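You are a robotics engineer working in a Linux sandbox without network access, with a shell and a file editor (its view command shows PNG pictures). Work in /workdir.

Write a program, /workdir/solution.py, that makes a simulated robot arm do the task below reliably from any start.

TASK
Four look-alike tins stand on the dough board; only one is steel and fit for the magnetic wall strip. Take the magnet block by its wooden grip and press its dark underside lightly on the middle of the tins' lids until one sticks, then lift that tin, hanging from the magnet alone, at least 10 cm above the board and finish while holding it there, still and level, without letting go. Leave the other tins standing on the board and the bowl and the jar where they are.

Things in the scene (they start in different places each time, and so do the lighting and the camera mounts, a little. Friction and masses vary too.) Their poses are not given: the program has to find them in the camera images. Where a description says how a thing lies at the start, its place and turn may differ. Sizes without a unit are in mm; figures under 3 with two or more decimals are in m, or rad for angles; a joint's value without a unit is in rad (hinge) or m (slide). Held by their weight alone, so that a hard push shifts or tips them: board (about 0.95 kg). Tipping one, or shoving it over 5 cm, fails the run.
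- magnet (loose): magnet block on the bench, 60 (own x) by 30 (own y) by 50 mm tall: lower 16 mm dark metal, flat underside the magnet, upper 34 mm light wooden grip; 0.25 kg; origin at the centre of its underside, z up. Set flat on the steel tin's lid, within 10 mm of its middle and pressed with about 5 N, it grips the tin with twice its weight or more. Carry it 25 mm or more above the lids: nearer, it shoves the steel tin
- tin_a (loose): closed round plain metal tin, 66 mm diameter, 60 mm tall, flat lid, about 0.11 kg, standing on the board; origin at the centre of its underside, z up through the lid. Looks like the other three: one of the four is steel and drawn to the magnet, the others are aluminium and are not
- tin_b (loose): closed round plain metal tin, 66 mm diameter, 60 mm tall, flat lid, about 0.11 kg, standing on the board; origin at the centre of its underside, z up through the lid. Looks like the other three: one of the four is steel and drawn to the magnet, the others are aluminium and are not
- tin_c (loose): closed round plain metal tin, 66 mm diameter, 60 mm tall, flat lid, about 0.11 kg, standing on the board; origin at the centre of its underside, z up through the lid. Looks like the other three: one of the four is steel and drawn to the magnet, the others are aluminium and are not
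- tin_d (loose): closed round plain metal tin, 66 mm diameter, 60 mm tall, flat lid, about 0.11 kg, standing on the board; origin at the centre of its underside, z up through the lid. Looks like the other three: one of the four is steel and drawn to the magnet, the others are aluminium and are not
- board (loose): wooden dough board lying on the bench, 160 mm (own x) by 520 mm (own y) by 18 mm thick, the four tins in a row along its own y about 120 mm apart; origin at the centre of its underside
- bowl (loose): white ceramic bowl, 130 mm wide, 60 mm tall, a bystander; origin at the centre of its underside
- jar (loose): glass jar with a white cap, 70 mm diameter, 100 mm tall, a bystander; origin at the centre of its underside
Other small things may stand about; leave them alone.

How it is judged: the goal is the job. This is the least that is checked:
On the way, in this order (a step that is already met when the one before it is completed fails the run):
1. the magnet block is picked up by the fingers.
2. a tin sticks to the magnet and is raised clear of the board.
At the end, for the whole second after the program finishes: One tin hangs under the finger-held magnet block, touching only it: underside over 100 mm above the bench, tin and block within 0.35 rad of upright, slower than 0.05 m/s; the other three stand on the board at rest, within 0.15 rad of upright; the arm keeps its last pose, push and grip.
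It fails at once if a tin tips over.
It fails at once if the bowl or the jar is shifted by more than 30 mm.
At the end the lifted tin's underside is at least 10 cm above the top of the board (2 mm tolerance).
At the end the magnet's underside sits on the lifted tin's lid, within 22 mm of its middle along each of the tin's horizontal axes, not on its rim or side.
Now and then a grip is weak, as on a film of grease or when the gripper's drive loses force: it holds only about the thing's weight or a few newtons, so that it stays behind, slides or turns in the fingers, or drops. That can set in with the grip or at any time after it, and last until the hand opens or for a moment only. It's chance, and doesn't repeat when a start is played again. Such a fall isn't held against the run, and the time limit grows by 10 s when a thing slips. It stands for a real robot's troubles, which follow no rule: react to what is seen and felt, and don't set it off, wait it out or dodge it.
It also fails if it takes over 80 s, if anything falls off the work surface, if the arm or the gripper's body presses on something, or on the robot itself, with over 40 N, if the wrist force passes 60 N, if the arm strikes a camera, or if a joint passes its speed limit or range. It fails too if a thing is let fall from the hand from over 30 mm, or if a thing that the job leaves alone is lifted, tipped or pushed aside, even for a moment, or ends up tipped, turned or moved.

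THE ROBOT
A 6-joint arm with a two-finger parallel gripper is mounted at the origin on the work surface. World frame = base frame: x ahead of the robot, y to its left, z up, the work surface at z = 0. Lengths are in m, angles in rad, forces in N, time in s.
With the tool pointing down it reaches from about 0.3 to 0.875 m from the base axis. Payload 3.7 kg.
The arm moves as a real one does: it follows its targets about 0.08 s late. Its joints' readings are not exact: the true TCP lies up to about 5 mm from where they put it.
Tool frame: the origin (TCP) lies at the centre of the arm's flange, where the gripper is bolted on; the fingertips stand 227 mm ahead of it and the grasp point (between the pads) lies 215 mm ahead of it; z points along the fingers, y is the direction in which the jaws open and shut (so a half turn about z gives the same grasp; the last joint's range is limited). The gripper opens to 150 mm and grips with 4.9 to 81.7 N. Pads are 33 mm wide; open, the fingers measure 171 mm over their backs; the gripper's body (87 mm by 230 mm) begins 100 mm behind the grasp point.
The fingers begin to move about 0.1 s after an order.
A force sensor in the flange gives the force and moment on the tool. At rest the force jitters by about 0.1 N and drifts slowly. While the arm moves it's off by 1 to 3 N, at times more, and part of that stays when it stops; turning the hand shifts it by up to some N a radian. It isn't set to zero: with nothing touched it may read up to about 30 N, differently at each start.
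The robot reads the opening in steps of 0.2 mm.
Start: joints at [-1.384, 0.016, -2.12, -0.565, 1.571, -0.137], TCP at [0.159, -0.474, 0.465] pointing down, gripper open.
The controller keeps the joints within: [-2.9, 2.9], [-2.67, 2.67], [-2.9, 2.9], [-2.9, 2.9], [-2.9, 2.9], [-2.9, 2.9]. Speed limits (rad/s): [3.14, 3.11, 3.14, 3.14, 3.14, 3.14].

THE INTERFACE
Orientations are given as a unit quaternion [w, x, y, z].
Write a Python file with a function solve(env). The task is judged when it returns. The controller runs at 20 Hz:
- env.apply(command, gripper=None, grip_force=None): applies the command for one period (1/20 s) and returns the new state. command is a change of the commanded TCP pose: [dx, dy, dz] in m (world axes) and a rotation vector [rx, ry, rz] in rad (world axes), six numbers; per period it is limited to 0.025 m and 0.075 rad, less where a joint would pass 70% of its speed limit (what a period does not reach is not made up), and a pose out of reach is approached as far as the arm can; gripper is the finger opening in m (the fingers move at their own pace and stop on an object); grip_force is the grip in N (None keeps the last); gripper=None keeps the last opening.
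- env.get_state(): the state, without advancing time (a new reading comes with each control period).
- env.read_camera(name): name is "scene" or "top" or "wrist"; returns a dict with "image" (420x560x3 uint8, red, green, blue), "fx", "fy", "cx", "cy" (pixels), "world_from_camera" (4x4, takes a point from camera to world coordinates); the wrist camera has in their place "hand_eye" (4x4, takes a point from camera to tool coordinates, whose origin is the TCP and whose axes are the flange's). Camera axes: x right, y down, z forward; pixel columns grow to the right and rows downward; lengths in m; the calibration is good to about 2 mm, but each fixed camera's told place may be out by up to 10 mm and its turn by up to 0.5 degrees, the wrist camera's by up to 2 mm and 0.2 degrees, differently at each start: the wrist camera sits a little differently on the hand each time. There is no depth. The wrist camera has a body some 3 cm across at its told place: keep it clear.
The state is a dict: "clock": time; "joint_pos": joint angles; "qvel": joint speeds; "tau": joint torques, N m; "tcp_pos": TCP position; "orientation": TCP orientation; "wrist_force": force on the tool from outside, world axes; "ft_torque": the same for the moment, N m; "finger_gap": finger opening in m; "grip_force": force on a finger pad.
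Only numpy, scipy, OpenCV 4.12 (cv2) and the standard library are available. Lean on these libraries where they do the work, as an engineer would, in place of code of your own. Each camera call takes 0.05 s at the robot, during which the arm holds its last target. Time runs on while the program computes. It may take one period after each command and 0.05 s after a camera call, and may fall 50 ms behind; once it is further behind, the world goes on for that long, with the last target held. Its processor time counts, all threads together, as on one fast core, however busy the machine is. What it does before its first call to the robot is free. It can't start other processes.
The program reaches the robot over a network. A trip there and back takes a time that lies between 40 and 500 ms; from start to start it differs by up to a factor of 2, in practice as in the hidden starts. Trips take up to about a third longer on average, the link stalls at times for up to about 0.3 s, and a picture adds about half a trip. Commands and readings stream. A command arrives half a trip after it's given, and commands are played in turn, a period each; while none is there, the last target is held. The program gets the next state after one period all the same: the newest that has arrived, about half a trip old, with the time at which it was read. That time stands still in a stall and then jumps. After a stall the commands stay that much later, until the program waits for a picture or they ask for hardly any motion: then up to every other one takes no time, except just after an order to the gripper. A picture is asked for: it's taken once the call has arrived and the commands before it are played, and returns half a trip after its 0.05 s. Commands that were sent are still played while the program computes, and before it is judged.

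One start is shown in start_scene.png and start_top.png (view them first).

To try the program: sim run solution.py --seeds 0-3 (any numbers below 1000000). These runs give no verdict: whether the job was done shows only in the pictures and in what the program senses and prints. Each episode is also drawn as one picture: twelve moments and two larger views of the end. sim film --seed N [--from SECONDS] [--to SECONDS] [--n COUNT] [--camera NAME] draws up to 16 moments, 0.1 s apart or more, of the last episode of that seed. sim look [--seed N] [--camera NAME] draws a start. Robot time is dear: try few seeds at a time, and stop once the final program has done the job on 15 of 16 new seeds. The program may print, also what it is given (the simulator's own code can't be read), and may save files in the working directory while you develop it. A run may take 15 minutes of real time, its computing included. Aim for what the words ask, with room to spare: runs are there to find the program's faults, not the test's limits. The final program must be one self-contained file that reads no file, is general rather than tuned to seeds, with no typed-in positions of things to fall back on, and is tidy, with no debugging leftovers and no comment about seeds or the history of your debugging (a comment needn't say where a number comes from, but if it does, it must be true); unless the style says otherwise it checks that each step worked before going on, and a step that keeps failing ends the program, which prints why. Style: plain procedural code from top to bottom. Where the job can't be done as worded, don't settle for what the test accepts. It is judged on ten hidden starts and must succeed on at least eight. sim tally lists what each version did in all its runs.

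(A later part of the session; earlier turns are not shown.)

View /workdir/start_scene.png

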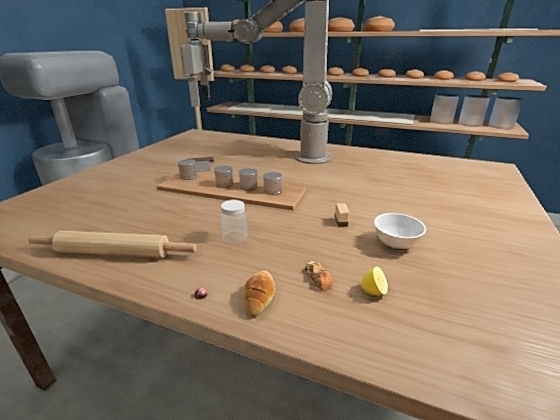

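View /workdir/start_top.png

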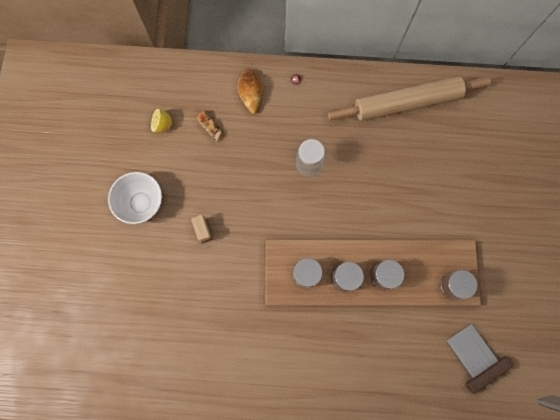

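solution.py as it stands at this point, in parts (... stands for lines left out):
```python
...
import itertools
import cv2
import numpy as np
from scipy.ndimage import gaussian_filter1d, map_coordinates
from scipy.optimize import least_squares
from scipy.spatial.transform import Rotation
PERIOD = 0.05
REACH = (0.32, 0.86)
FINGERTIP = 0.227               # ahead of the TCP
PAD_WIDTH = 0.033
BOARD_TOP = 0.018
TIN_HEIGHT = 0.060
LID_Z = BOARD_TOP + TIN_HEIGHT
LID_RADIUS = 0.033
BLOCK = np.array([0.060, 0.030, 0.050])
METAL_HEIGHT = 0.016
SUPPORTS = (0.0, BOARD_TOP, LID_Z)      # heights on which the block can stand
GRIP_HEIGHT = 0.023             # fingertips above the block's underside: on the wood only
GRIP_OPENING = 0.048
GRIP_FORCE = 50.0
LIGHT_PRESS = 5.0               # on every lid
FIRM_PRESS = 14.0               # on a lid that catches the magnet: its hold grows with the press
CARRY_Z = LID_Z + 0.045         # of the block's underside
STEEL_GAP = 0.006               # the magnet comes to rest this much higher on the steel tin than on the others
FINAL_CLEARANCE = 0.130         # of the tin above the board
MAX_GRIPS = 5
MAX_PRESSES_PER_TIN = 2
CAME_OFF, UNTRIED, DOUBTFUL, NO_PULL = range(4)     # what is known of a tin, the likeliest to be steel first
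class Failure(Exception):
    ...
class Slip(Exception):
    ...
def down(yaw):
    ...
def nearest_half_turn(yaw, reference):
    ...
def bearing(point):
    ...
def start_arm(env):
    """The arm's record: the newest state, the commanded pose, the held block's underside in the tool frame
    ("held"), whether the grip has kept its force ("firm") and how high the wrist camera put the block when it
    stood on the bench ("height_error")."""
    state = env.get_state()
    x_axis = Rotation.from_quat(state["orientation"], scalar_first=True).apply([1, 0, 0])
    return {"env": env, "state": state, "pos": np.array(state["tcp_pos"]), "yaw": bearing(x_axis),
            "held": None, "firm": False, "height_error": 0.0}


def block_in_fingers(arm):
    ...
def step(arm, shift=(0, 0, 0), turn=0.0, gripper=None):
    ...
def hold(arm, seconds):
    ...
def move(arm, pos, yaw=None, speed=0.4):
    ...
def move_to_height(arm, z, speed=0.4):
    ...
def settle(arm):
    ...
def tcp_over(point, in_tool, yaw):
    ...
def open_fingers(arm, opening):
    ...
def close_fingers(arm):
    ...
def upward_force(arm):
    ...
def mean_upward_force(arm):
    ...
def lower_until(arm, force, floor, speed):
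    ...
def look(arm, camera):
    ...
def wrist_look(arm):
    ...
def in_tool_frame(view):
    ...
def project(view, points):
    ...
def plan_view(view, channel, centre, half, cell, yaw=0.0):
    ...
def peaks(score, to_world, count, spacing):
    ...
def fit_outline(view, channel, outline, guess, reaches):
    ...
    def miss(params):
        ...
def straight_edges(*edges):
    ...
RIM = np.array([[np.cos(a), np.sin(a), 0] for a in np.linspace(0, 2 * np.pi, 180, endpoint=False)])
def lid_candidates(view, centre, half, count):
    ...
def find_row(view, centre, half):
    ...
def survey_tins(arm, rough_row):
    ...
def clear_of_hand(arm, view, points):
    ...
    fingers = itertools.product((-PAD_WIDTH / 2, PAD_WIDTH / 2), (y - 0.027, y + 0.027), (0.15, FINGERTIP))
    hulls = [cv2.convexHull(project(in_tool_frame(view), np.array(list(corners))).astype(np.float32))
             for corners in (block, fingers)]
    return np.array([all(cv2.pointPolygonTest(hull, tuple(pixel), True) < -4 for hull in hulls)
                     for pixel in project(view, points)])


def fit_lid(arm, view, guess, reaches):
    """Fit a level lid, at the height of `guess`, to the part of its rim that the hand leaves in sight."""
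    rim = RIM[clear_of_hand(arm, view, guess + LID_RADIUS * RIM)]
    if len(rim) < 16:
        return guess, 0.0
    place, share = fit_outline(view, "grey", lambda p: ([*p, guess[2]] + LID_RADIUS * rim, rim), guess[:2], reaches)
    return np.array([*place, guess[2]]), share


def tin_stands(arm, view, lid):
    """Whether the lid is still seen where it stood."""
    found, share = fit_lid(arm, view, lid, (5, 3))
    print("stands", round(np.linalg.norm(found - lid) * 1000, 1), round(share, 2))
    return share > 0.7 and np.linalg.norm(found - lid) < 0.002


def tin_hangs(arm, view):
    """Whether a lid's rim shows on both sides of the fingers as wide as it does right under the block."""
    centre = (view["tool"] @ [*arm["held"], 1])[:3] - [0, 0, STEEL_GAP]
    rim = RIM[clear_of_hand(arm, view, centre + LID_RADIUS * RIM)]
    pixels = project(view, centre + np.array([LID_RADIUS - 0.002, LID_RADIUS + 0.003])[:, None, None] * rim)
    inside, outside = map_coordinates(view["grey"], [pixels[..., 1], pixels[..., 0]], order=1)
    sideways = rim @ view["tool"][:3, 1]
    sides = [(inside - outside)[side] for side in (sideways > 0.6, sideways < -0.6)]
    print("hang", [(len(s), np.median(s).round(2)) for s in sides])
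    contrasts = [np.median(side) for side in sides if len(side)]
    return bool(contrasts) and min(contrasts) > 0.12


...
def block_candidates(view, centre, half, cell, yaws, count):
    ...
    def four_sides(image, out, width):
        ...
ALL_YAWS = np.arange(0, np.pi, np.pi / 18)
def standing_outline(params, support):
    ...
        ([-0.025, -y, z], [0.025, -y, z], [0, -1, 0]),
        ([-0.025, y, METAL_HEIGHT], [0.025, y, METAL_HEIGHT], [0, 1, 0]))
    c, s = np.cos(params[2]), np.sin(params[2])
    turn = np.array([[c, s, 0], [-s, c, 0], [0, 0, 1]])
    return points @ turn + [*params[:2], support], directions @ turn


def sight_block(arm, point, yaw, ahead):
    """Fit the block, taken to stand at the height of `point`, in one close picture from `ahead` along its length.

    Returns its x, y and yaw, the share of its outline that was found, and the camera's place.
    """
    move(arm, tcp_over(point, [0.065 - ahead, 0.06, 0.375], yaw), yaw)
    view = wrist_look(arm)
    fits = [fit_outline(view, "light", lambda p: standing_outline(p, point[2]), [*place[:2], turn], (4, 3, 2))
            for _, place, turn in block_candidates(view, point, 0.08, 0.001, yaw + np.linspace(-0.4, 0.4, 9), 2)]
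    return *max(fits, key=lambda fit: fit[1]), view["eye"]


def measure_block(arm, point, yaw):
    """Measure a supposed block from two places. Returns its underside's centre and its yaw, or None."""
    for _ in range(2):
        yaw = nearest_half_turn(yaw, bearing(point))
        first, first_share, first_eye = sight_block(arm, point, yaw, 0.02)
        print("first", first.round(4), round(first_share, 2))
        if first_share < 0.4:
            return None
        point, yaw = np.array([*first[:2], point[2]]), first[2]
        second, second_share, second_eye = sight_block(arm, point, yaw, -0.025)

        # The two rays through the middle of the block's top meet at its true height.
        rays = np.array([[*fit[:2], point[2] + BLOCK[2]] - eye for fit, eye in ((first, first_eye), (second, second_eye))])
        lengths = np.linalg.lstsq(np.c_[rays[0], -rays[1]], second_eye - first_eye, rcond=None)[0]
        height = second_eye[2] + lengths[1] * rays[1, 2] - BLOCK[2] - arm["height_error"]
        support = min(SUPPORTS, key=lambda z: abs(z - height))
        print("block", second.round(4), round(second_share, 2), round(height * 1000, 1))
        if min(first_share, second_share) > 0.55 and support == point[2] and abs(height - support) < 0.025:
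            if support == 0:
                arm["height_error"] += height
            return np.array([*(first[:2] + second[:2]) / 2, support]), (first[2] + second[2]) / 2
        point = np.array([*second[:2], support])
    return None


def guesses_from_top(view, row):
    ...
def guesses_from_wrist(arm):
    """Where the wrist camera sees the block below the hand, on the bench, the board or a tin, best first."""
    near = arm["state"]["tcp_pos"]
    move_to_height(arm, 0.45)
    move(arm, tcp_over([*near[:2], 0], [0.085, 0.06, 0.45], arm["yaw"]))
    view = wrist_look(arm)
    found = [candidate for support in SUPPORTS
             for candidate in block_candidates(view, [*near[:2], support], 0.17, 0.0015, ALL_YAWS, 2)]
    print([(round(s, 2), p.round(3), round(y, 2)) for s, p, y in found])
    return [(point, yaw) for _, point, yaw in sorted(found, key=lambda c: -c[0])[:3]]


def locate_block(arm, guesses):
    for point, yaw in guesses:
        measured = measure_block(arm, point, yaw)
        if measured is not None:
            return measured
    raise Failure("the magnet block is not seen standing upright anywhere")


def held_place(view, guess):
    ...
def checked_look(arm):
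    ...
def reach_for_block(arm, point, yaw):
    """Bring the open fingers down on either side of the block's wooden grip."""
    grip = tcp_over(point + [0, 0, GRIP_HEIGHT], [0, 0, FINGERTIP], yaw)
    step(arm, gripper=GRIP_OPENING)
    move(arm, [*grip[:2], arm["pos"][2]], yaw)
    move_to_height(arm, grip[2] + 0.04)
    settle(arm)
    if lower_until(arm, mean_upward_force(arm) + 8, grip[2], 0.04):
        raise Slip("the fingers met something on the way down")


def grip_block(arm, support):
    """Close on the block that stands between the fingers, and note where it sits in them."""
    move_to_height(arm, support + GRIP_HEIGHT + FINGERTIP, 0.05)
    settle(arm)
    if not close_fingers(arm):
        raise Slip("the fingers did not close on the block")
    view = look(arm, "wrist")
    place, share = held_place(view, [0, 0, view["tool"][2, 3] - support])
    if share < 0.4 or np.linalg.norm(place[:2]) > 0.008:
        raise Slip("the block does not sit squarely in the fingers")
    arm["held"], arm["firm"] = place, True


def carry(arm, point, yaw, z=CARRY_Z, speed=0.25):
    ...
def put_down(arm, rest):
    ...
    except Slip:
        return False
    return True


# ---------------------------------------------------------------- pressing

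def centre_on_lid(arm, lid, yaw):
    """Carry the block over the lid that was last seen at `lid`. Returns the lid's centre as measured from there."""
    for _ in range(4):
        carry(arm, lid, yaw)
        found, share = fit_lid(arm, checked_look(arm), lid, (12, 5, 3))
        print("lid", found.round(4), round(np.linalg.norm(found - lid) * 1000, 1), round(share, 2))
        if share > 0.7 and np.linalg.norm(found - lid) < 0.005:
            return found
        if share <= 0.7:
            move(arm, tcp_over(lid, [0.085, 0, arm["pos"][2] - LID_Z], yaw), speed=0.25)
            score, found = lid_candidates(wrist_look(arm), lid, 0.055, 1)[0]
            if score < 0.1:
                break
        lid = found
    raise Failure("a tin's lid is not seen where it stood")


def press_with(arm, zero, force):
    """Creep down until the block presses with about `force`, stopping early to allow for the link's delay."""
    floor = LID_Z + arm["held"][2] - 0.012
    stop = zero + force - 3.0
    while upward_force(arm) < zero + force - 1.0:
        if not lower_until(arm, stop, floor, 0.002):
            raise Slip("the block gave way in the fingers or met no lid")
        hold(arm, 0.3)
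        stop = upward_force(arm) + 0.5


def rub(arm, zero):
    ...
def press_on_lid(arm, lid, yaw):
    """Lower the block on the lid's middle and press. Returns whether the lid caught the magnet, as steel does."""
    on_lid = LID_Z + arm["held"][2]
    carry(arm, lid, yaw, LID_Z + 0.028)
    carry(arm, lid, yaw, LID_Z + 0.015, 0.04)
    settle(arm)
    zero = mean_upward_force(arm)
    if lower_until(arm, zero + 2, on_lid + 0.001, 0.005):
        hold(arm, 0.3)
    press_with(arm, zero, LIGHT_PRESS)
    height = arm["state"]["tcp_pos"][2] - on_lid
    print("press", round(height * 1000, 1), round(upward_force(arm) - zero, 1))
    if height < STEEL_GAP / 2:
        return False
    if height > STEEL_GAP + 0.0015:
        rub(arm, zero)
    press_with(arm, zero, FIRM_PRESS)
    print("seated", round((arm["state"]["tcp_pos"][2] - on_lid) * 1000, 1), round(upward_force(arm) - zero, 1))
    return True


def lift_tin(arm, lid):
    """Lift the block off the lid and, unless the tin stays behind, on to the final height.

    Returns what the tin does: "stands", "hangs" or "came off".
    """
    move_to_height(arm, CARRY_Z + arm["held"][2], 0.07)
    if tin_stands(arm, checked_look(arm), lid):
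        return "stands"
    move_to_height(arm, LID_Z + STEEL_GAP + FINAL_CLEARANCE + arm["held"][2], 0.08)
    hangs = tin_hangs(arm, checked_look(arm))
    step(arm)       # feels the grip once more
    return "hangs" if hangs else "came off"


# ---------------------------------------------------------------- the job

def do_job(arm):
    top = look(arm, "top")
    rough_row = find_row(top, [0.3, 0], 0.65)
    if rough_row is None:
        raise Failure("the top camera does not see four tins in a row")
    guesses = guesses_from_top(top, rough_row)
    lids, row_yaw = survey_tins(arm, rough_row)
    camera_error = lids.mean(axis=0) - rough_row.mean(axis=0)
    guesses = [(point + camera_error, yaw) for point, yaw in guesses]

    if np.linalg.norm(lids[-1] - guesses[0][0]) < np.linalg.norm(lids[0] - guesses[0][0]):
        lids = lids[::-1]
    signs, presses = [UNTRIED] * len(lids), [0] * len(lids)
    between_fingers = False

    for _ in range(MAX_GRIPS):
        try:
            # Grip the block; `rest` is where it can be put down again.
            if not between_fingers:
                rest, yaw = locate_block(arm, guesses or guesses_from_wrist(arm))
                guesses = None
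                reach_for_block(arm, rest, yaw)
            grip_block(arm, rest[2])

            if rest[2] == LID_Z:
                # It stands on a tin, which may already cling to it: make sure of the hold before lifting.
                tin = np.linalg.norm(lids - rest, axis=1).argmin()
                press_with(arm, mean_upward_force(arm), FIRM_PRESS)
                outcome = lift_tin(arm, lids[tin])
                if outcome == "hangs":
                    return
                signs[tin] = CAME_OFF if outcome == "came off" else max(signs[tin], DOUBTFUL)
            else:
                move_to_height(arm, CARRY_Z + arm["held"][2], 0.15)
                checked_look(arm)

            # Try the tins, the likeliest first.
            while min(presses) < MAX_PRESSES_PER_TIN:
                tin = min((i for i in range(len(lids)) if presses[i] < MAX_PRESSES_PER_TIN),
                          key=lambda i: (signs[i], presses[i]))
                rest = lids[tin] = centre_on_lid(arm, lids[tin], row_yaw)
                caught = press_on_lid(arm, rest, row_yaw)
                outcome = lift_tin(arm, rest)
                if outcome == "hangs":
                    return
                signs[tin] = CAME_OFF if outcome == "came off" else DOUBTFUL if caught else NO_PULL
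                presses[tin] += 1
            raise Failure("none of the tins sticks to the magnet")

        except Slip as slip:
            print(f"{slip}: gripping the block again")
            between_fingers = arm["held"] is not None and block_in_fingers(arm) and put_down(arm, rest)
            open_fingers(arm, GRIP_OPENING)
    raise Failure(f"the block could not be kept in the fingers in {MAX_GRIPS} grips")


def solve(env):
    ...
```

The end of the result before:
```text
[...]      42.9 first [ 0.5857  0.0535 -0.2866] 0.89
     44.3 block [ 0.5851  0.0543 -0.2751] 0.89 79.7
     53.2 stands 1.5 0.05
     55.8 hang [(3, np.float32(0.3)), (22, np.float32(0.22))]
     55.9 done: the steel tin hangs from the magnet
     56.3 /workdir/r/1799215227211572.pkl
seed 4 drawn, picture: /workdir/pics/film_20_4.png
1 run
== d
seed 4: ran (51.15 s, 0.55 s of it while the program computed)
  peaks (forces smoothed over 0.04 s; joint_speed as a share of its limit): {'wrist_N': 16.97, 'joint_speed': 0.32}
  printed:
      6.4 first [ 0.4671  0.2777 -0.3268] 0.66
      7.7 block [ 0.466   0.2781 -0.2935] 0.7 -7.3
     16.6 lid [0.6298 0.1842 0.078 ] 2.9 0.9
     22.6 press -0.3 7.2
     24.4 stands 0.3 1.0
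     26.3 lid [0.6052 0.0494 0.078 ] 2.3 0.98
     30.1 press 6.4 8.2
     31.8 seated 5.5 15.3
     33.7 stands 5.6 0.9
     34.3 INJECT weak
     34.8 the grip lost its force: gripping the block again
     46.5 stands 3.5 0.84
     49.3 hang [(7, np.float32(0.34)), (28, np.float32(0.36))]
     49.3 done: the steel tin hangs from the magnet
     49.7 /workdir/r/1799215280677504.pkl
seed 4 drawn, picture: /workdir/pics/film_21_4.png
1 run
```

```bash
cd /workdir; python3 - <<'E'
import pickle,glob,numpy as np,cv2
F=sorted(glob.glob('r/*'))[-4:]
ims=[]
for fn,idx in zip(F,[(6,7,8),(9,10,-1),(10,12,-2)]):
    D,L=pickle.load(open(fn,'rb'))
    for i in idx:
        n,f,s=D[i]; im=f['image'][:,:,::-1].copy(); cv2.putText(im,'%.1f'%s['clock'],(3,400),0,.7,(0,255,0),2); ims.append(im)
cv2.imwrite('m.png',np.vstack([np.hstack(ims[i:i+3]) for i in range(0,len(ims),3)]))
E
```

View /workdir/m.png

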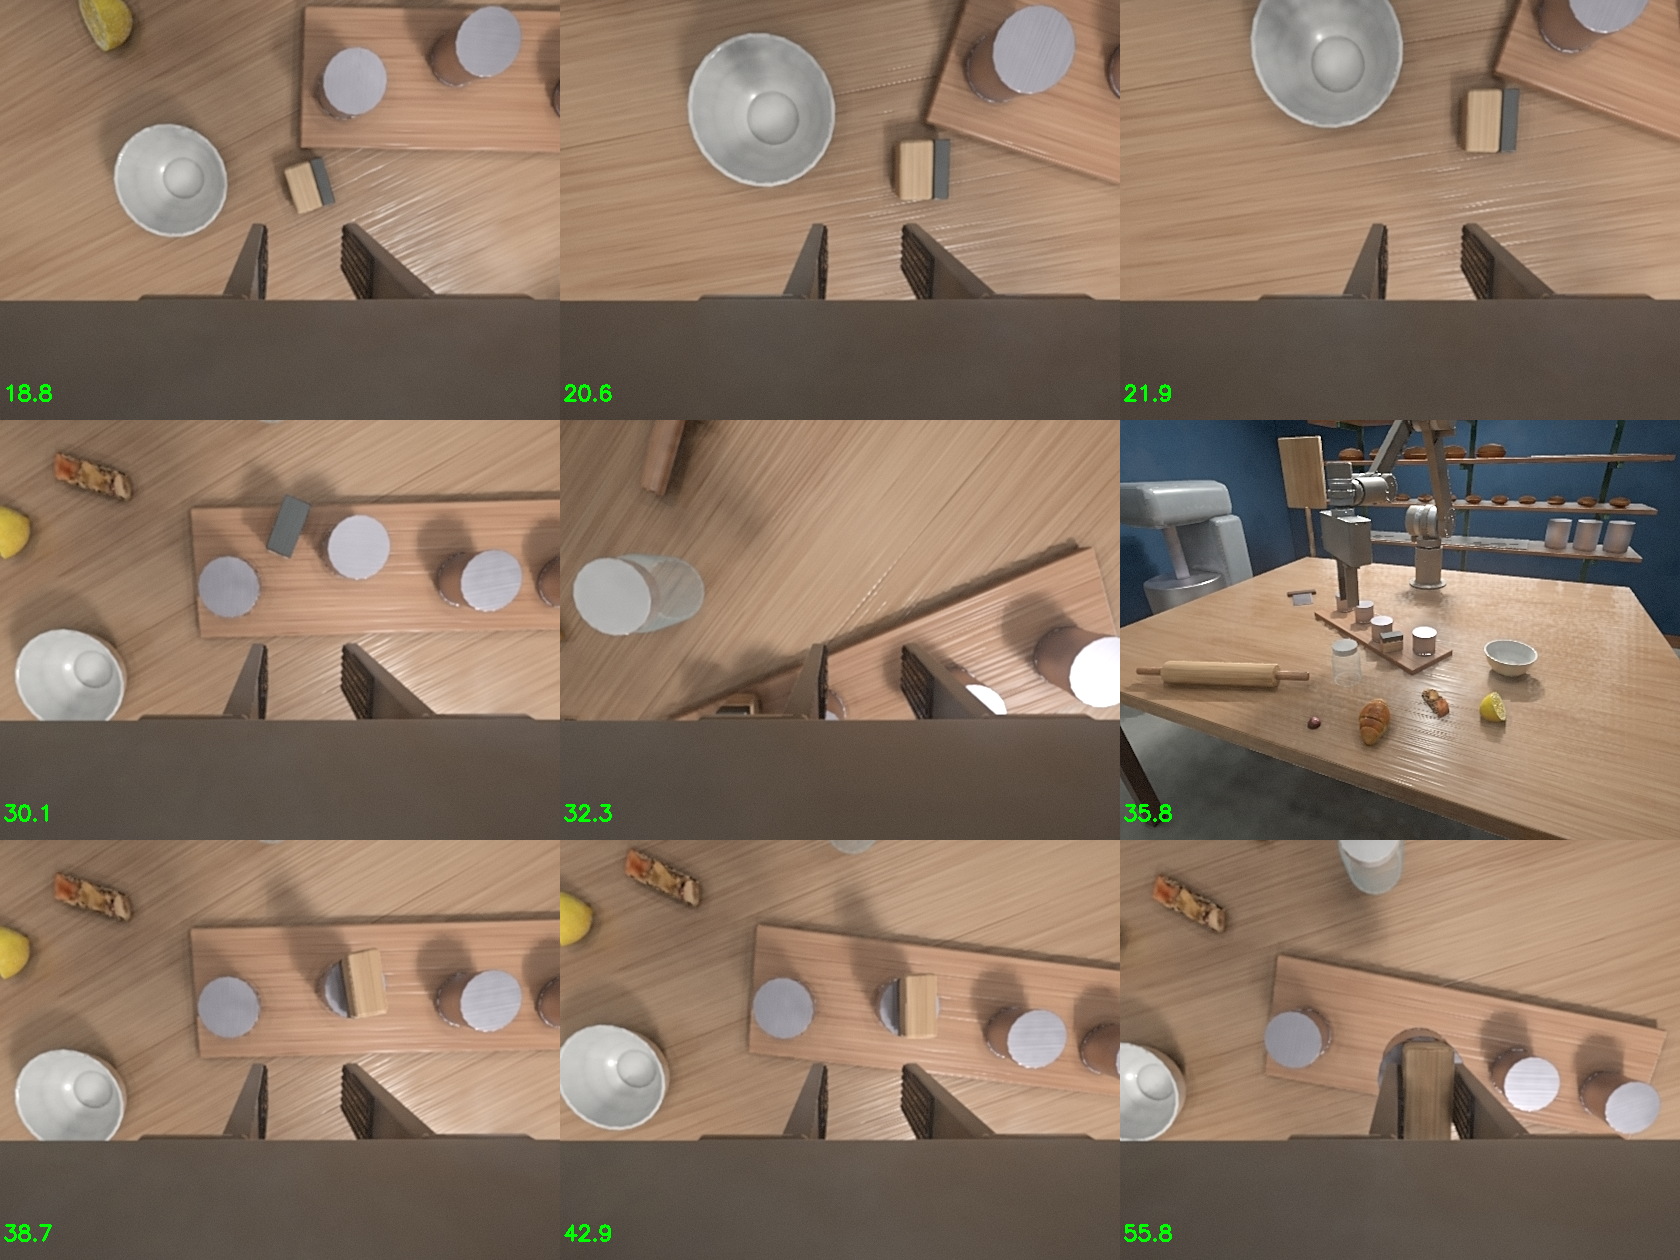

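```bash
cd /workdir; python3 - <<'E'
import re
s=open('solution.py').read()
def rep(a,b):
    global s
    assert s.count(a)==1,a
    s=s.replace(a,b)
s=re.sub(r'\n *print\(("(first|block|held|lid|press|seated|stands|hang)"|\[\(round).*','',s)
rep('''        if min(first_share, second_share) > 0.55 and support == point[2] and abs(height - support) < 0.025:
''','''        upright = -0.016 < height - support < 0.02      # on its side it would seem 20 mm or more too low
        if min(first_share, second_share) > 0.55 and support == point[2] and upright:
''')
rep('''    return [(point, yaw) for _, point, yaw in sorted(found, key=lambda c: -c[0])[:3]]''',
'''    found.sort(key=lambda c: 1.5 * np.linalg.norm((c[1] - near)[:2]) - c[0])
    return [(point, yaw) for _, point, yaw in found[:3]]''')
rep('''    if lower_until(arm, mean_upward_force(arm) + 8, grip[2], 0.04):
''','''    limit = mean_upward_force(arm) + 8
    blocked = lower_until(arm, limit, grip[2], 0.04)
    hold(arm, 0.25)
    if blocked or upward_force(arm) > limit:
''')
rep('''                outcome = lift_tin(arm, rest)
''','''                outcome = lift_tin(arm, rest)
                print(f"tin {tin + 1} {outcome}")
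''')
rep('''    move_to_height(arm, support + GRIP_HEIGHT + FINGERTIP, 0.05)
''','''    grip_z = support + GRIP_HEIGHT + FINGERTIP
    if abs(arm["pos"][2] - grip_z) > 0.0005:
        move_to_height(arm, grip_z, 0.05)
''')
open('solution.py','w').write(s)
E
grep -n print solution.py; awk 'length>120' solution.py
cat > trace.py <<'E'

def _t(name,fmt):
    f=globals()[name]
    def g(*a,**k):
        r=f(*a,**k); print(name,fmt(a,r)); return r
    globals()[name]=g
_t('sight_block',lambda a,r:round(r[1],2))
_t('measure_block',lambda a,r:(r and r[0].round(3),round(a[0]['height_error']*1000,1)))
_t('press_with',lambda a,r:(round(float(a[0]['state']['tcp_pos'][2]-LID_Z-a[0]['held'][2])*1000,1),round(float(upward_force(a[0])-a[1]),1)))
_t('rub',lambda a,r:'')
H=[]
_hp=held_place
def held_place(v,g):
    r=_hp(v,g); d=(r[0]-g)[:2]*1000
    if r[1]<.55 or (g[0]!=0 and (abs(d[0])>.6 or abs(d[1])>1.2)): print('held!',d.round(1),round(r[1],2))
    return r
E
cat solution.py trace.py wrap.py > dev.py; rm -rf r2; mv r r2; mkdir r; sim run dev.py --seeds 100-107
```

```text
641:                print(f"tin {tin + 1} {outcome}")
649:            print(f"{slip}: gripping the block again")
659:        print("done: the steel tin hangs from the magnet")
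661:        print(f"stopped: {failure}")
    block = itertools.product((x - BLOCK[0] / 2, x + BLOCK[0] / 2), (y - BLOCK[1] / 2, y + BLOCK[1] / 2), (z, z - BLOCK[2]))
        rays = np.array([[*fit[:2], point[2] + BLOCK[2]] - eye for fit, eye in ((first, first_eye), (second, second_eye))])
seed 100: ran (59.0 s, 0.68 s of it while the program computed)
  peaks (forces smoothed over 0.04 s; joint_speed as a share of its limit): {'wrist_N': 12.46, 'joint_speed': 0.3}
  printed:
      6.5 sight_block 0.79
      7.7 sight_block 0.71
      7.7 measure_block (array([0.538, 0.36 , 0.   ]), np.float64(-3.7))
     12.5 the grip lost its force: gripping the block again
     25.6 press_with (-0.1, 8.5)
     27.5 tin 1 stands
     35.0 press_with (-0.0, 6.4)
     36.7 tin 2 stands
     44.6 press_with (-0.0, 9.0)
     46.3 tin 3 stands
     51.7 press_with (6.6, 9.1)
     52.8 press_with (6.1, 13.6)
     57.2 tin 4 hangs
     57.2 done: the steel tin hangs from the magnet
     57.6 /workdir/r/1799215370022636.pkl
seed 101: ran (50.57 s, 0.62 s of it while the program computed)
  peaks (forces smoothed over 0.04 s; joint_speed as a share of its limit): {'wrist_N': 11.45, 'joint_speed': 0.31}
  printed:
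      6.2 sight_block 0.8
      7.6 sight_block 0.89
      7.6 measure_block (array([0.355, 0.219, 0.   ]), np.float64(-6.1))
     12.8 the grip lost its force: gripping the block again
     26.0 press_with (-0.4, 8.5)
     28.0 tin 1 stands
     36.1 press_with (-0.3, 8.8)
     37.9 tin 2 stands
     43.5 press_with (6.3, 8.2)
     44.4 press_with (5.7, 13.4)
     48.7 tin 3 hangs
     48.7 done: the steel tin hangs from the magnet
     49.1 /workdir/r/1799215369970127.pkl
seed 102: ran (53.1 s, 0.64 s of it while the program computed)
  peaks (forces smoothed over 0.04 s; joint_speed as a share of its limit): {'wrist_N': 13.25, 'joint_speed': 0.32}
  printed:
      5.8 sight_block 0.75
      7.1 sight_block 0.93
      7.1 measure_block (array([0.393, 0.243, 0.   ]), np.float64(-7.8))
     21.1 press_with (-0.3, 8.6)
     22.8 tin 1 stands
     30.1 press_with (-0.3, 8.3)
     31.7 tin 2 stands
     39.0 press_with (-0.3, 7.6)
     40.7 tin 3 stands
     45.8 press_with (6.3, 7.8)
     47.5 press_with (5.6, 15.4)
     51.4 tin 4 hangs
     51.4 done: the steel tin hangs from the magnet
     51.7 /workdir/r/1799215370012060.pkl
seed 103: ran (39.74 s, 0.62 s of it while the program computed)
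  peaks (forces smoothed over 0.04 s; joint_speed as a share of its limit): {'wrist_N': 12.43, 'joint_speed': 0.29}
  printed:
      7.0 sight_block 0.79
      8.3 sight_block 0.73
      8.3 measure_block (array([0.409, 0.438, 0.   ]), np.float64(-4.6))
     25.0 press_with (-0.3, 8.8)
     27.0 tin 1 stands
     32.4 press_with (6.4, 8.3)
     33.4 press_with (5.9, 13.5)
     37.8 tin 2 hangs
     37.8 done: the steel tin hangs from the magnet
     38.3 /workdir/r/1799215370018841.pkl
seed 104: ran (44.74 s, 0.65 s of it while the program computed)
  peaks (forces smoothed over 0.04 s; joint_speed as a share of its limit): {'wrist_N': 11.45, 'joint_speed': 0.31}
  printed:
      6.0 sight_block 0.64
      7.2 sight_block 0.73
      7.2 measure_block (array([0.573, 0.296, 0.   ]), np.float64(-4.9))
     21.2 press_with (-0.3, 6.3)
     23.1 tin 1 stands
     30.6 press_with (-0.3, 8.3)
     32.3 tin 2 stands
     37.7 press_with (6.3, 8.2)
     38.7 press_with (5.8, 13.6)
     43.0 tin 3 hangs
     43.0 done: the steel tin hangs from the magnet
     43.3 /workdir/r/1799215406495246.pkl
seed 105: ran (29.88 s, 0.65 s of it while the program computed)
  peaks (forces smoothed over 0.04 s; joint_speed as a share of its limit): {'wrist_N': 3.19, 'joint_speed': 0.47}
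  printed:
      6.4 sight_block 0.8
      7.8 sight_block 0.93
      7.8 measure_block (array([0.447, 0.241, 0.   ]), np.float64(-4.7))
     28.1 stopped: a tin's lid is not seen where it stood
     28.5 /workdir/r/1799215415482035.pkl
seed 106: ran (59.83 s, 0.61 s of it while the program computed)
  peaks (forces smoothed over 0.04 s; joint_speed as a share of its limit): {'wrist_N': 13.37, 'joint_speed': 0.39}
  printed:
      6.3 sight_block 0.75
      7.5 sight_block 0.64
      7.5 measure_block (array([0.544, 0.214, 0.   ]), np.float64(-2.7))
     12.1 the grip lost its force: gripping the block again
     25.6 press_with (-0.6, 6.3)
     27.4 tin 1 stands
     34.9 press_with (-0.6, 6.2)
     36.6 tin 2 stands
     44.6 press_with (-0.5, 7.7)
     46.2 tin 3 stands
     52.1 press_with (6.2, 5.8)
     54.1 press_with (5.3, 14.9)
     58.1 tin 4 hangs
     58.1 done: the steel tin hangs from the magnet
     58.4 /workdir/r/1799215415740650.pkl
seed 107: ran (27.31 s, 0.69 s of it while the program computed)
  peaks (forces smoothed over 0.04 s; joint_speed as a share of its limit): {'wrist_N': 11.41, 'joint_speed': 0.3}
  printed:
      6.3 sight_block 0.68
      7.7 sight_block 0.64
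      7.7 measure_block (array([0.454, 0.304, 0.   ]), np.float64(-8.7))
     20.3 press_with (6.5, 9.1)
     21.1 press_with (6.0, 13.6)
     25.4 tin 1 hangs
     25.4 done: the steel tin hangs from the magnet
     25.9 /workdir/r/1799215421259427.pkl
seed 100 drawn, picture: /workdir/pics/film_29_100.png
seed 101 drawn, picture: /workdir/pics/film_29_101.png
seed 102 drawn, picture: /workdir/pics/film_29_102.png
seed 103 drawn, picture: /workdir/pics/film_29_103.png
seed 104 drawn, picture: /workdir/pics/film_29_104.png
seed 105 drawn, picture: /workdir/pics/film_29_105.png
seed 106 drawn, picture: /workdir/pics/film_29_106.png
seed 107 drawn, picture: /workdir/pics/film_29_107.png
8 run
```

```bash
cd /workdir; python3 - <<'E'
import pickle,glob,numpy as np,cv2
for fn in ['1799215370022636','1799215369970127','1799215415740650']:
    D,L=pickle.load(open(f'r/{fn}.pkl','rb'))
    print([(round(s['clock'],2),round(s['grip_force']),g) for c,g,s in L if 11.3<s['clock']<15.5][::2])
D,L=pickle.load(open('r/1799215415482035.pkl','rb'))
ims=[]
for n,f,s in [D[0],D[1]]+D[6:13]:
    im=f['image'][:,:,::-1].copy(); cv2.putText(im,'%.1f %s'%(s['clock'],s['tcp_pos'].round(3)),(3,400),0,.7,(0,255,0),2); ims.append(im)
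cv2.imwrite('m.png',np.vstack([np.hstack(ims[i:i+3]) for i in range(0,len(ims),3)]))
E
```

View /workdir/m.png

```text
[(11.35, 0, None), (11.47, 0, None), (11.54, 0, None), (11.66, 0, None), (11.75, 0, None), (11.82, 0, None), (11.94, 50, None), (12.06, 50, None), (12.57, 7, None), (12.66, 7, None), (12.78, 7, None), (12.89, 7, None), (12.97, 7, None), (13.07, 7, None), (13.18, 7, None), (13.24, 7, None), (13.38, 7, None), (13.46, 7, None), (13.59, 7, None), (13.68, 7, None), (13.78, 7, 0.048), (13.88, 7, None), (13.97, 7, None), (14.07, 7, None), (14.17, 0, None), (14.28, 0, None), (14.38, 0, None), (14.48, 0, None), (14.56, 0, None), (14.67, 0, None), (14.78, 0, None), (14.88, 50, None), (14.95, 50, None), (15.48, 50, None)]
[(11.32, 0, None), (11.43, 0, None), (11.52, 0, None), (11.59, 0, None), (11.72, 0, None), (11.82, 0, None), (11.92, 0, None), (12.02, 0, None), (12.1, 0, None), (12.22, 50, None), (12.32, 50, None), (12.86, 19, None), (12.93, 19, None), (13.06, 19, None), (13.14, 19, None), (13.26, 19, None), (13.34, 19, None), (13.41, 19, None), (13.56, 19, None), (13.67, 19, None), (13.75, 19, None), (13.86, 19, None), (13.97, 19, None), (14.01, 19, 0.048), (14.16, 19, None), (14.24, 19, None), (14.36, 19, None), (14.42, 0, None), (14.56, 0, None), (14.65, 0, 0.0), (14.75, 0, None), (14.86, 0, None), (14.97, 0, None), (15.07, 0, None), (15.17, 50, None), (15.26, 50, None)]
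[(11.35, 0, None), (11.43, 0, None), (11.54, 50, None), (11.64, 50, None), (12.11, 30, None), (12.16, 30, None), (12.3, 30, None), (12.4, 30, None), (12.5, 30, None), (12.61, 30, None), (12.71, 30, None), (12.81, 30, None), (12.9, 30, None), (13.0, 30, None), (13.11, 30, None), (13.21, 30, None), (13.3, 30, None), (13.41, 30, 0.048), (13.5, 30, None), (13.61, 30, None), (13.69, 0, None), (13.8, 0, None), (13.88, 0, None), (13.97, 0, None), (14.1, 0, None), (14.21, 0, 0.0), (14.3, 0, None), (14.39, 0, None), (14.51, 0, None), (14.6, 2, None), (14.71, 50, None), (14.81, 50, None), (15.26, 50, None), (15.35, 50, None), (15.46, 50, None)]
```

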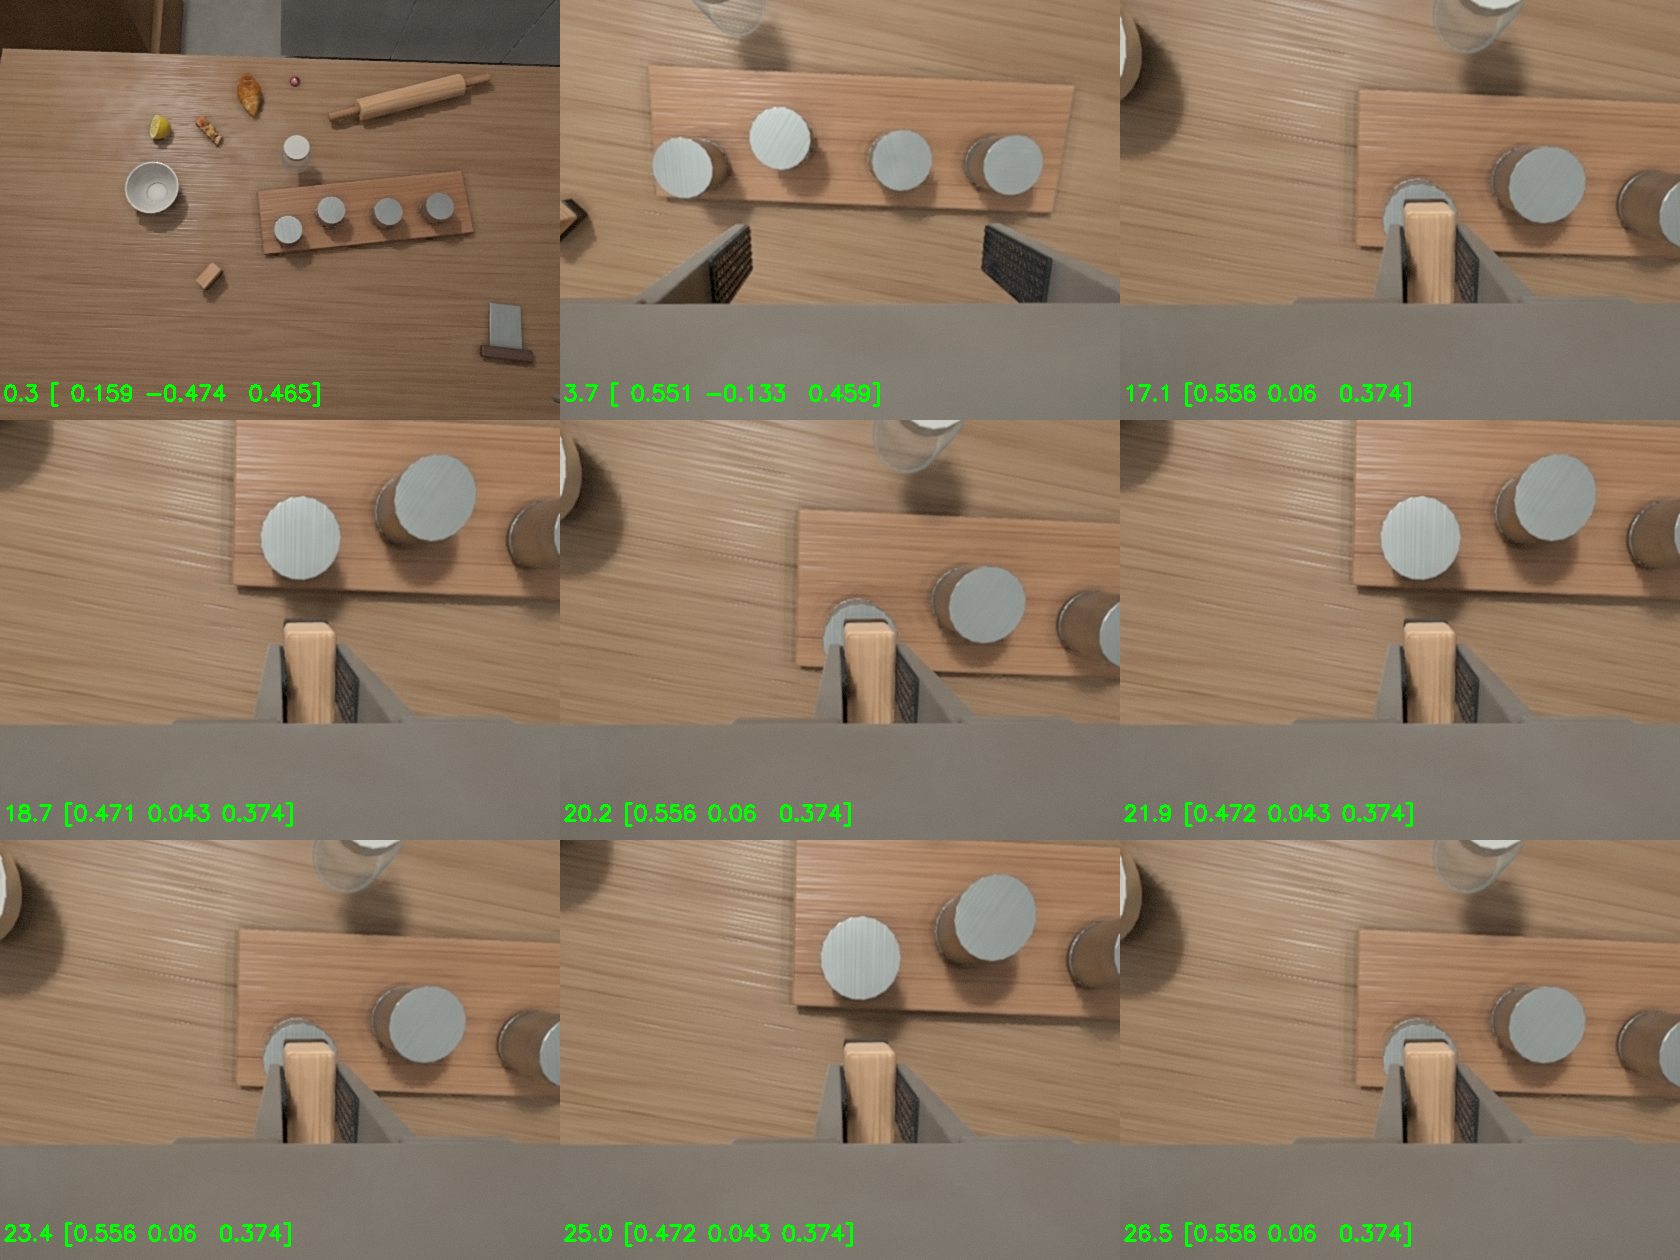

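```bash
cd /workdir; cat > t6.py <<'E'
import pickle,glob,sys,numpy as np,cv2
import solution as S
class E:
    def read_camera(s,n): return s.f
    def get_state(s): return s.s
def V(d):
    e=E(); e.f=d[1]; e.s=d[2]; arm={'env':e}; return arm,S.look(arm,d[0])
if __name__=='__main__':
  D,L=pickle.load(open('r/1799215415482035.pkl','rb'))
  arm,v=V(D[4]); held=S.held_place(v,[0,0,.2505])[0]; print(held)
  arm,v=V(D[7]); lid=S.lid_candidates(v,[.556,.06],.055,1)[0][1]; print(lid)
  arm,v=V(D[8]); arm['held']=held
  im=cv2.resize(D[8][1]['image'][165:255,245:355,::-1],None,fx=8,fy=8,interpolation=cv2.INTER_CUBIC)
  g=cv2.resize(np.clip((v['grey'][165:255,245:355]+.8)*280,0,255).astype(np.uint8),None,fx=8,fy=8,interpolation=cv2.INTER_NEAREST); g=cv2.cvtColor(g,cv2.COLOR_GRAY2BGR)
  for R in ((12,5,3),(5,3),(12,5,3,3,2)):
    f,sh=S.fit_lid(arm,v,lid,R); print(f,sh)
  rim=S.RIM[S.clear_of_hand(arm,v,lid+.033*S.RIM)]
  for c,col in((lid,(0,0,255)),(f,(0,255,0))):
    for p in S.project(v,c+.033*rim):
      for I in (im,g): cv2.circle(I,tuple(((p-[245,165]+.5)*8).astype(int)),2,col,-1)
  cv2.imwrite('m.png',np.hstack([im,g]))
E
python3 t6.py
```

View /workdir/m.png

```text
[-0.00099687  0.00070834  0.2505    ]
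[0.556 0.06  0.078]
[0.56245536 0.05969848 0.078     ] 0.29411764705882354
[0.5575584  0.05882446 0.078     ] 0.9117647058823529
[0.56253835 0.05989649 0.078     ] 0.36764705882352944
```

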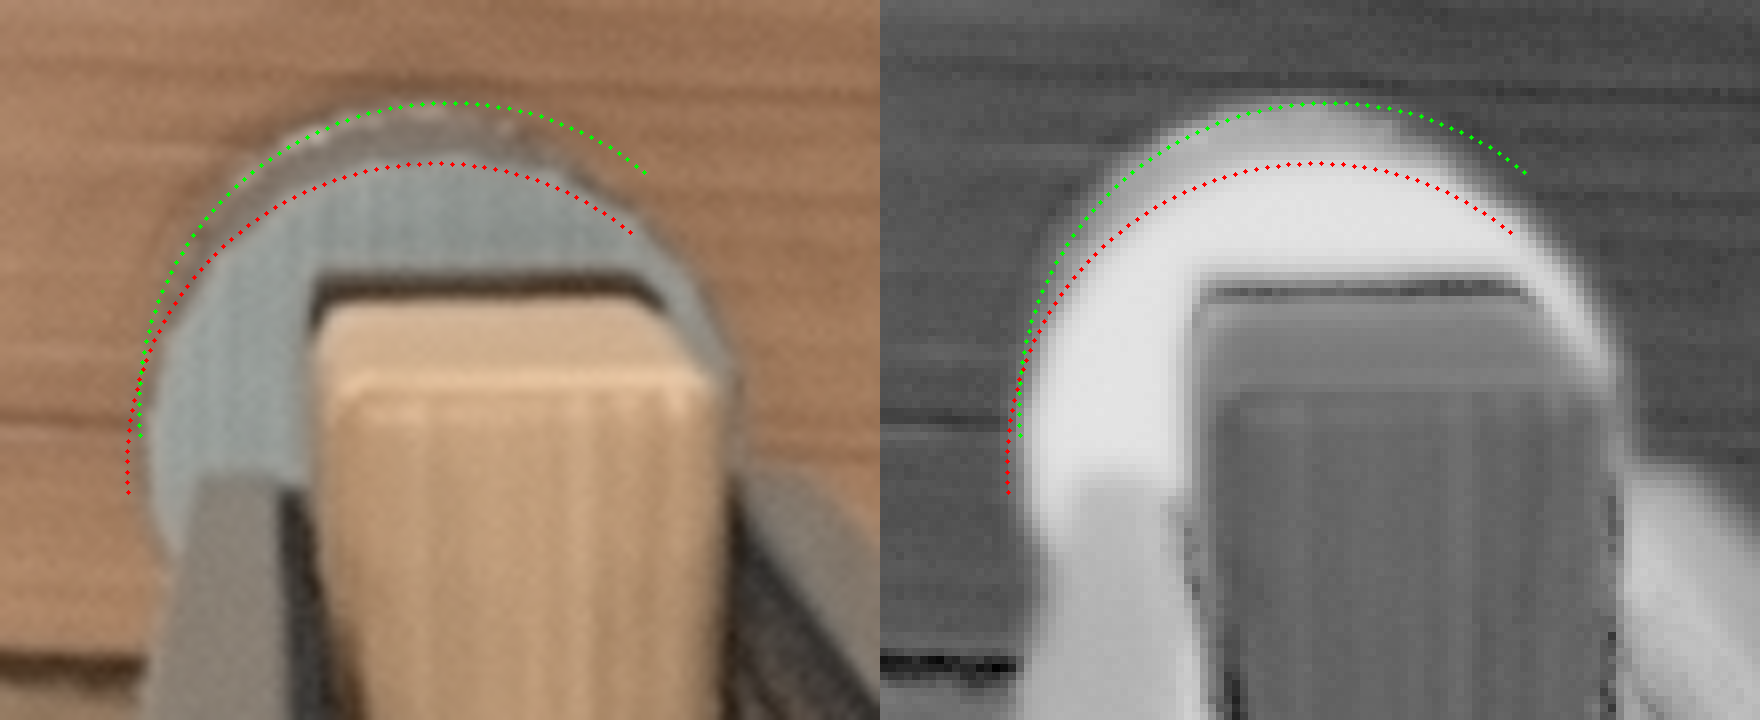

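```bash
cd /workdir; python3 - <<'E'
s=open('solution.py').read()
def rep(a,b):
    global s
    assert s.count(a)==1,a
    s=s.replace(a,b)
def between(a,b,new):
    global s
    i=s.index(a); j=s.index(b,i); s=s[:i]+new+s[j:]
between("def fit_lid","def tin_hangs",'''def fit_lid(arm, view, guess):
    """Fit a standing tin's lid near `guess` to the part of its rim that the hand leaves in sight.

    The tin's foot makes an edge close beside the rim, so several short searches are tried in place of a long one.
    """
    rim = RIM[clear_of_hand(arm, view, guess + LID_RADIUS * RIM)]
    if len(rim) < 16:
        return guess, 0.0
    fits = [fit_outline(view, "grey", lambda p: ([*p, LID_Z] + LID_RADIUS * rim, rim), guess[:2] + shift, (4, 3, 2))
            for shift in [np.zeros(2), *0.003 * RIM[::45, :2]]]
    place, share = max(fits, key=lambda fit: fit[1])
    return np.array([*place, LID_Z]), share


def tin_stands(arm, view, lid):
    """Whether the lid is still seen where it stood."""
    found, share = fit_lid(arm, view, lid)
    return share > 0.6 and np.linalg.norm(found - lid) < 0.002


''')
between("def centre_on_lid","def press_with",'''def centre_on_lid(arm, lid, yaw):
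    """Carry the block over the lid that was last seen at `lid`. Returns the lid's centre as measured there."""
    carry(arm, lid, yaw)
    found, share = fit_lid(arm, checked_look(arm), lid)
    if share > 0.75 and np.linalg.norm(found - lid) < 0.005:
        return found

    # The tin has moved or its rim is unclear: draw the hand back to see the whole lid.
    for _ in range(2):
        move(arm, tcp_over(lid, [0.085, 0, arm["pos"][2] - LID_Z], yaw), speed=0.25)
        view = wrist_look(arm)
        score, lid = lid_candidates(view, lid, 0.055, 1)[0]
        found, share = fit_lid(arm, view, lid)
        if score > 0.1 and share > 0.6:
            carry(arm, found, yaw)
            return found
    raise Failure("a tin's lid is not seen where it stood")


''')
between("def lift_tin","# ---------------------------------------------------------------- the job",'''def lift_tin(arm, lid, may_cling):
    """Lift the block off the lid and, unless the tin plainly stays behind, on to the final height.

    Only from there can a hanging tin be told for sure. Returns what the tin does: "stands", "hangs" or "came off".
    """
    move_to_height(arm, CARRY_Z + arm["held"][2], 0.07)
    view = checked_look(arm)
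    if not may_cling and tin_stands(arm, view, lid):
        return "stands"
    move_to_height(arm, LID_Z + STEEL_GAP + FINAL_CLEARANCE + arm["held"][2], 0.08)
    view = checked_look(arm)
    if tin_hangs(arm, view):
        step(arm)       # feels the grip once more
        return "hangs"
    return "stands" if tin_stands(arm, view, lid) else "came off"


''')
rep("lift_tin(arm, lids[tin])","lift_tin(arm, lids[tin], may_cling=signs[tin] != NO_PULL)")
rep("lift_tin(arm, rest)","lift_tin(arm, rest, may_cling=caught)")
rep('''    block = itertools.product((x - BLOCK[0] / 2, x + BLOCK[0] / 2), (y - BLOCK[1] / 2, y + BLOCK[1] / 2), (z, z - BLOCK[2]))
''','''    a, b = BLOCK[:2] / 2
    block = itertools.product((x - a, x + a), (y - b, y + b), (z, z - BLOCK[2]))
''')
rep('''        rays = np.array([[*fit[:2], point[2] + BLOCK[2]] - eye for fit, eye in ((first, first_eye), (second, second_eye))])
''','''        top = point[2] + BLOCK[2]
        rays = np.array([[*first[:2], top] - first_eye, [*second[:2], top] - second_eye])
''')
open('solution.py','w').write(s)
E
cat > t7.py <<'E'
from t6 import *
import time
for fn in sorted(glob.glob('r/*')+glob.glob('r2/*')[:4]):
    D,L=pickle.load(open(fn,'rb')); out=[]; held=None; last=None
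    for d in D:
        s=d[2]
        if d[0]!='wrist' or abs(s['finger_gap']-.03)>.002: continue
        arm,v=V(d)
        if s['tcp_pos'][2]<.26: held=S.held_place(v,[0,0,s['tcp_pos'][2]])[0]; p0=s['tcp_pos']; continue
        if np.linalg.norm((s['tcp_pos']-p0)[:2])<.01: continue
        arm['held']=held; g=(v['tool']@[*held,1])[:3]; g[2]=.078
        t=time.time(); f,sh=S.fit_lid(arm,v,g); t=time.time()-t
        out.append('%s%.1f/%.2f%s'%('^' if s['tcp_pos'][2]>.4 else '',1000*np.linalg.norm(f-g),sh,'H' if S.tin_hangs(arm,v) else ''))
    print(fn[-12:],' '.join(out),round(t,2))
E
python3 t7.py
```

```text
69970127.pkl 2.5/0.94H 0.0/0.98 1.6/1.00 0.2/0.95 0.8/1.00 6.0/0.75H ^7.8/0.38H 0.03
70012060.pkl 2.8/0.90 0.5/0.90 2.1/0.89 0.4/0.92 1.0/0.89 0.6/0.89 1.7/0.87 5.6/0.82H ^7.4/0.55H 0.03
70018841.pkl 1.8/0.95 0.3/0.98 0.8/1.00 5.2/0.86H ^6.6/0.46H 0.03
70022636.pkl 3.6/1.00 0.4/1.00 0.5/0.97 0.3/1.00 3.3/0.97H 0.3/0.84 2.4/1.00 5.3/0.79H ^9.0/0.64H 0.02
06495246.pkl 2.5/1.00 0.2/1.00 1.3/0.95 0.1/0.95 1.2/1.00 6.0/0.66H ^7.1/0.40H 0.02
15482035.pkl 2.5/0.90 7.0/0.40 2.4/0.92 8.1/0.35 2.8/0.92 7.9/0.35 2.4/0.94 8.4/0.44 0.02
15740650.pkl 6.2/0.92 0.7/0.87 0.1/0.87 1.8/0.92 0.1/0.92 4.6/0.97H 0.1/0.92 0.8/0.90 5.6/0.90H ^6.4/0.66H 0.03
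21259427.pkl 1.7/0.95 5.3/0.80H ^7.7/0.47H 0.03
72096069.pkl 2.9/0.95 0.3/1.00 2.2/0.98 5.8/0.89H ^7.2/0.23H 0.02
72329335.pkl 1.2/0.95 0.3/0.98 1.8/1.00 0.0/0.94 1.0/0.97 0.1/0.97 2.0/0.97 6.2/0.84H ^6.6/0.51H 0.02
68821157.pkl  0.02
80677504.pkl 2.8/0.95 0.2/1.00 2.3/1.00 5.8/0.90H 2.3/0.72H 3.5/0.81H ^4.5/0.35H 0.02
```

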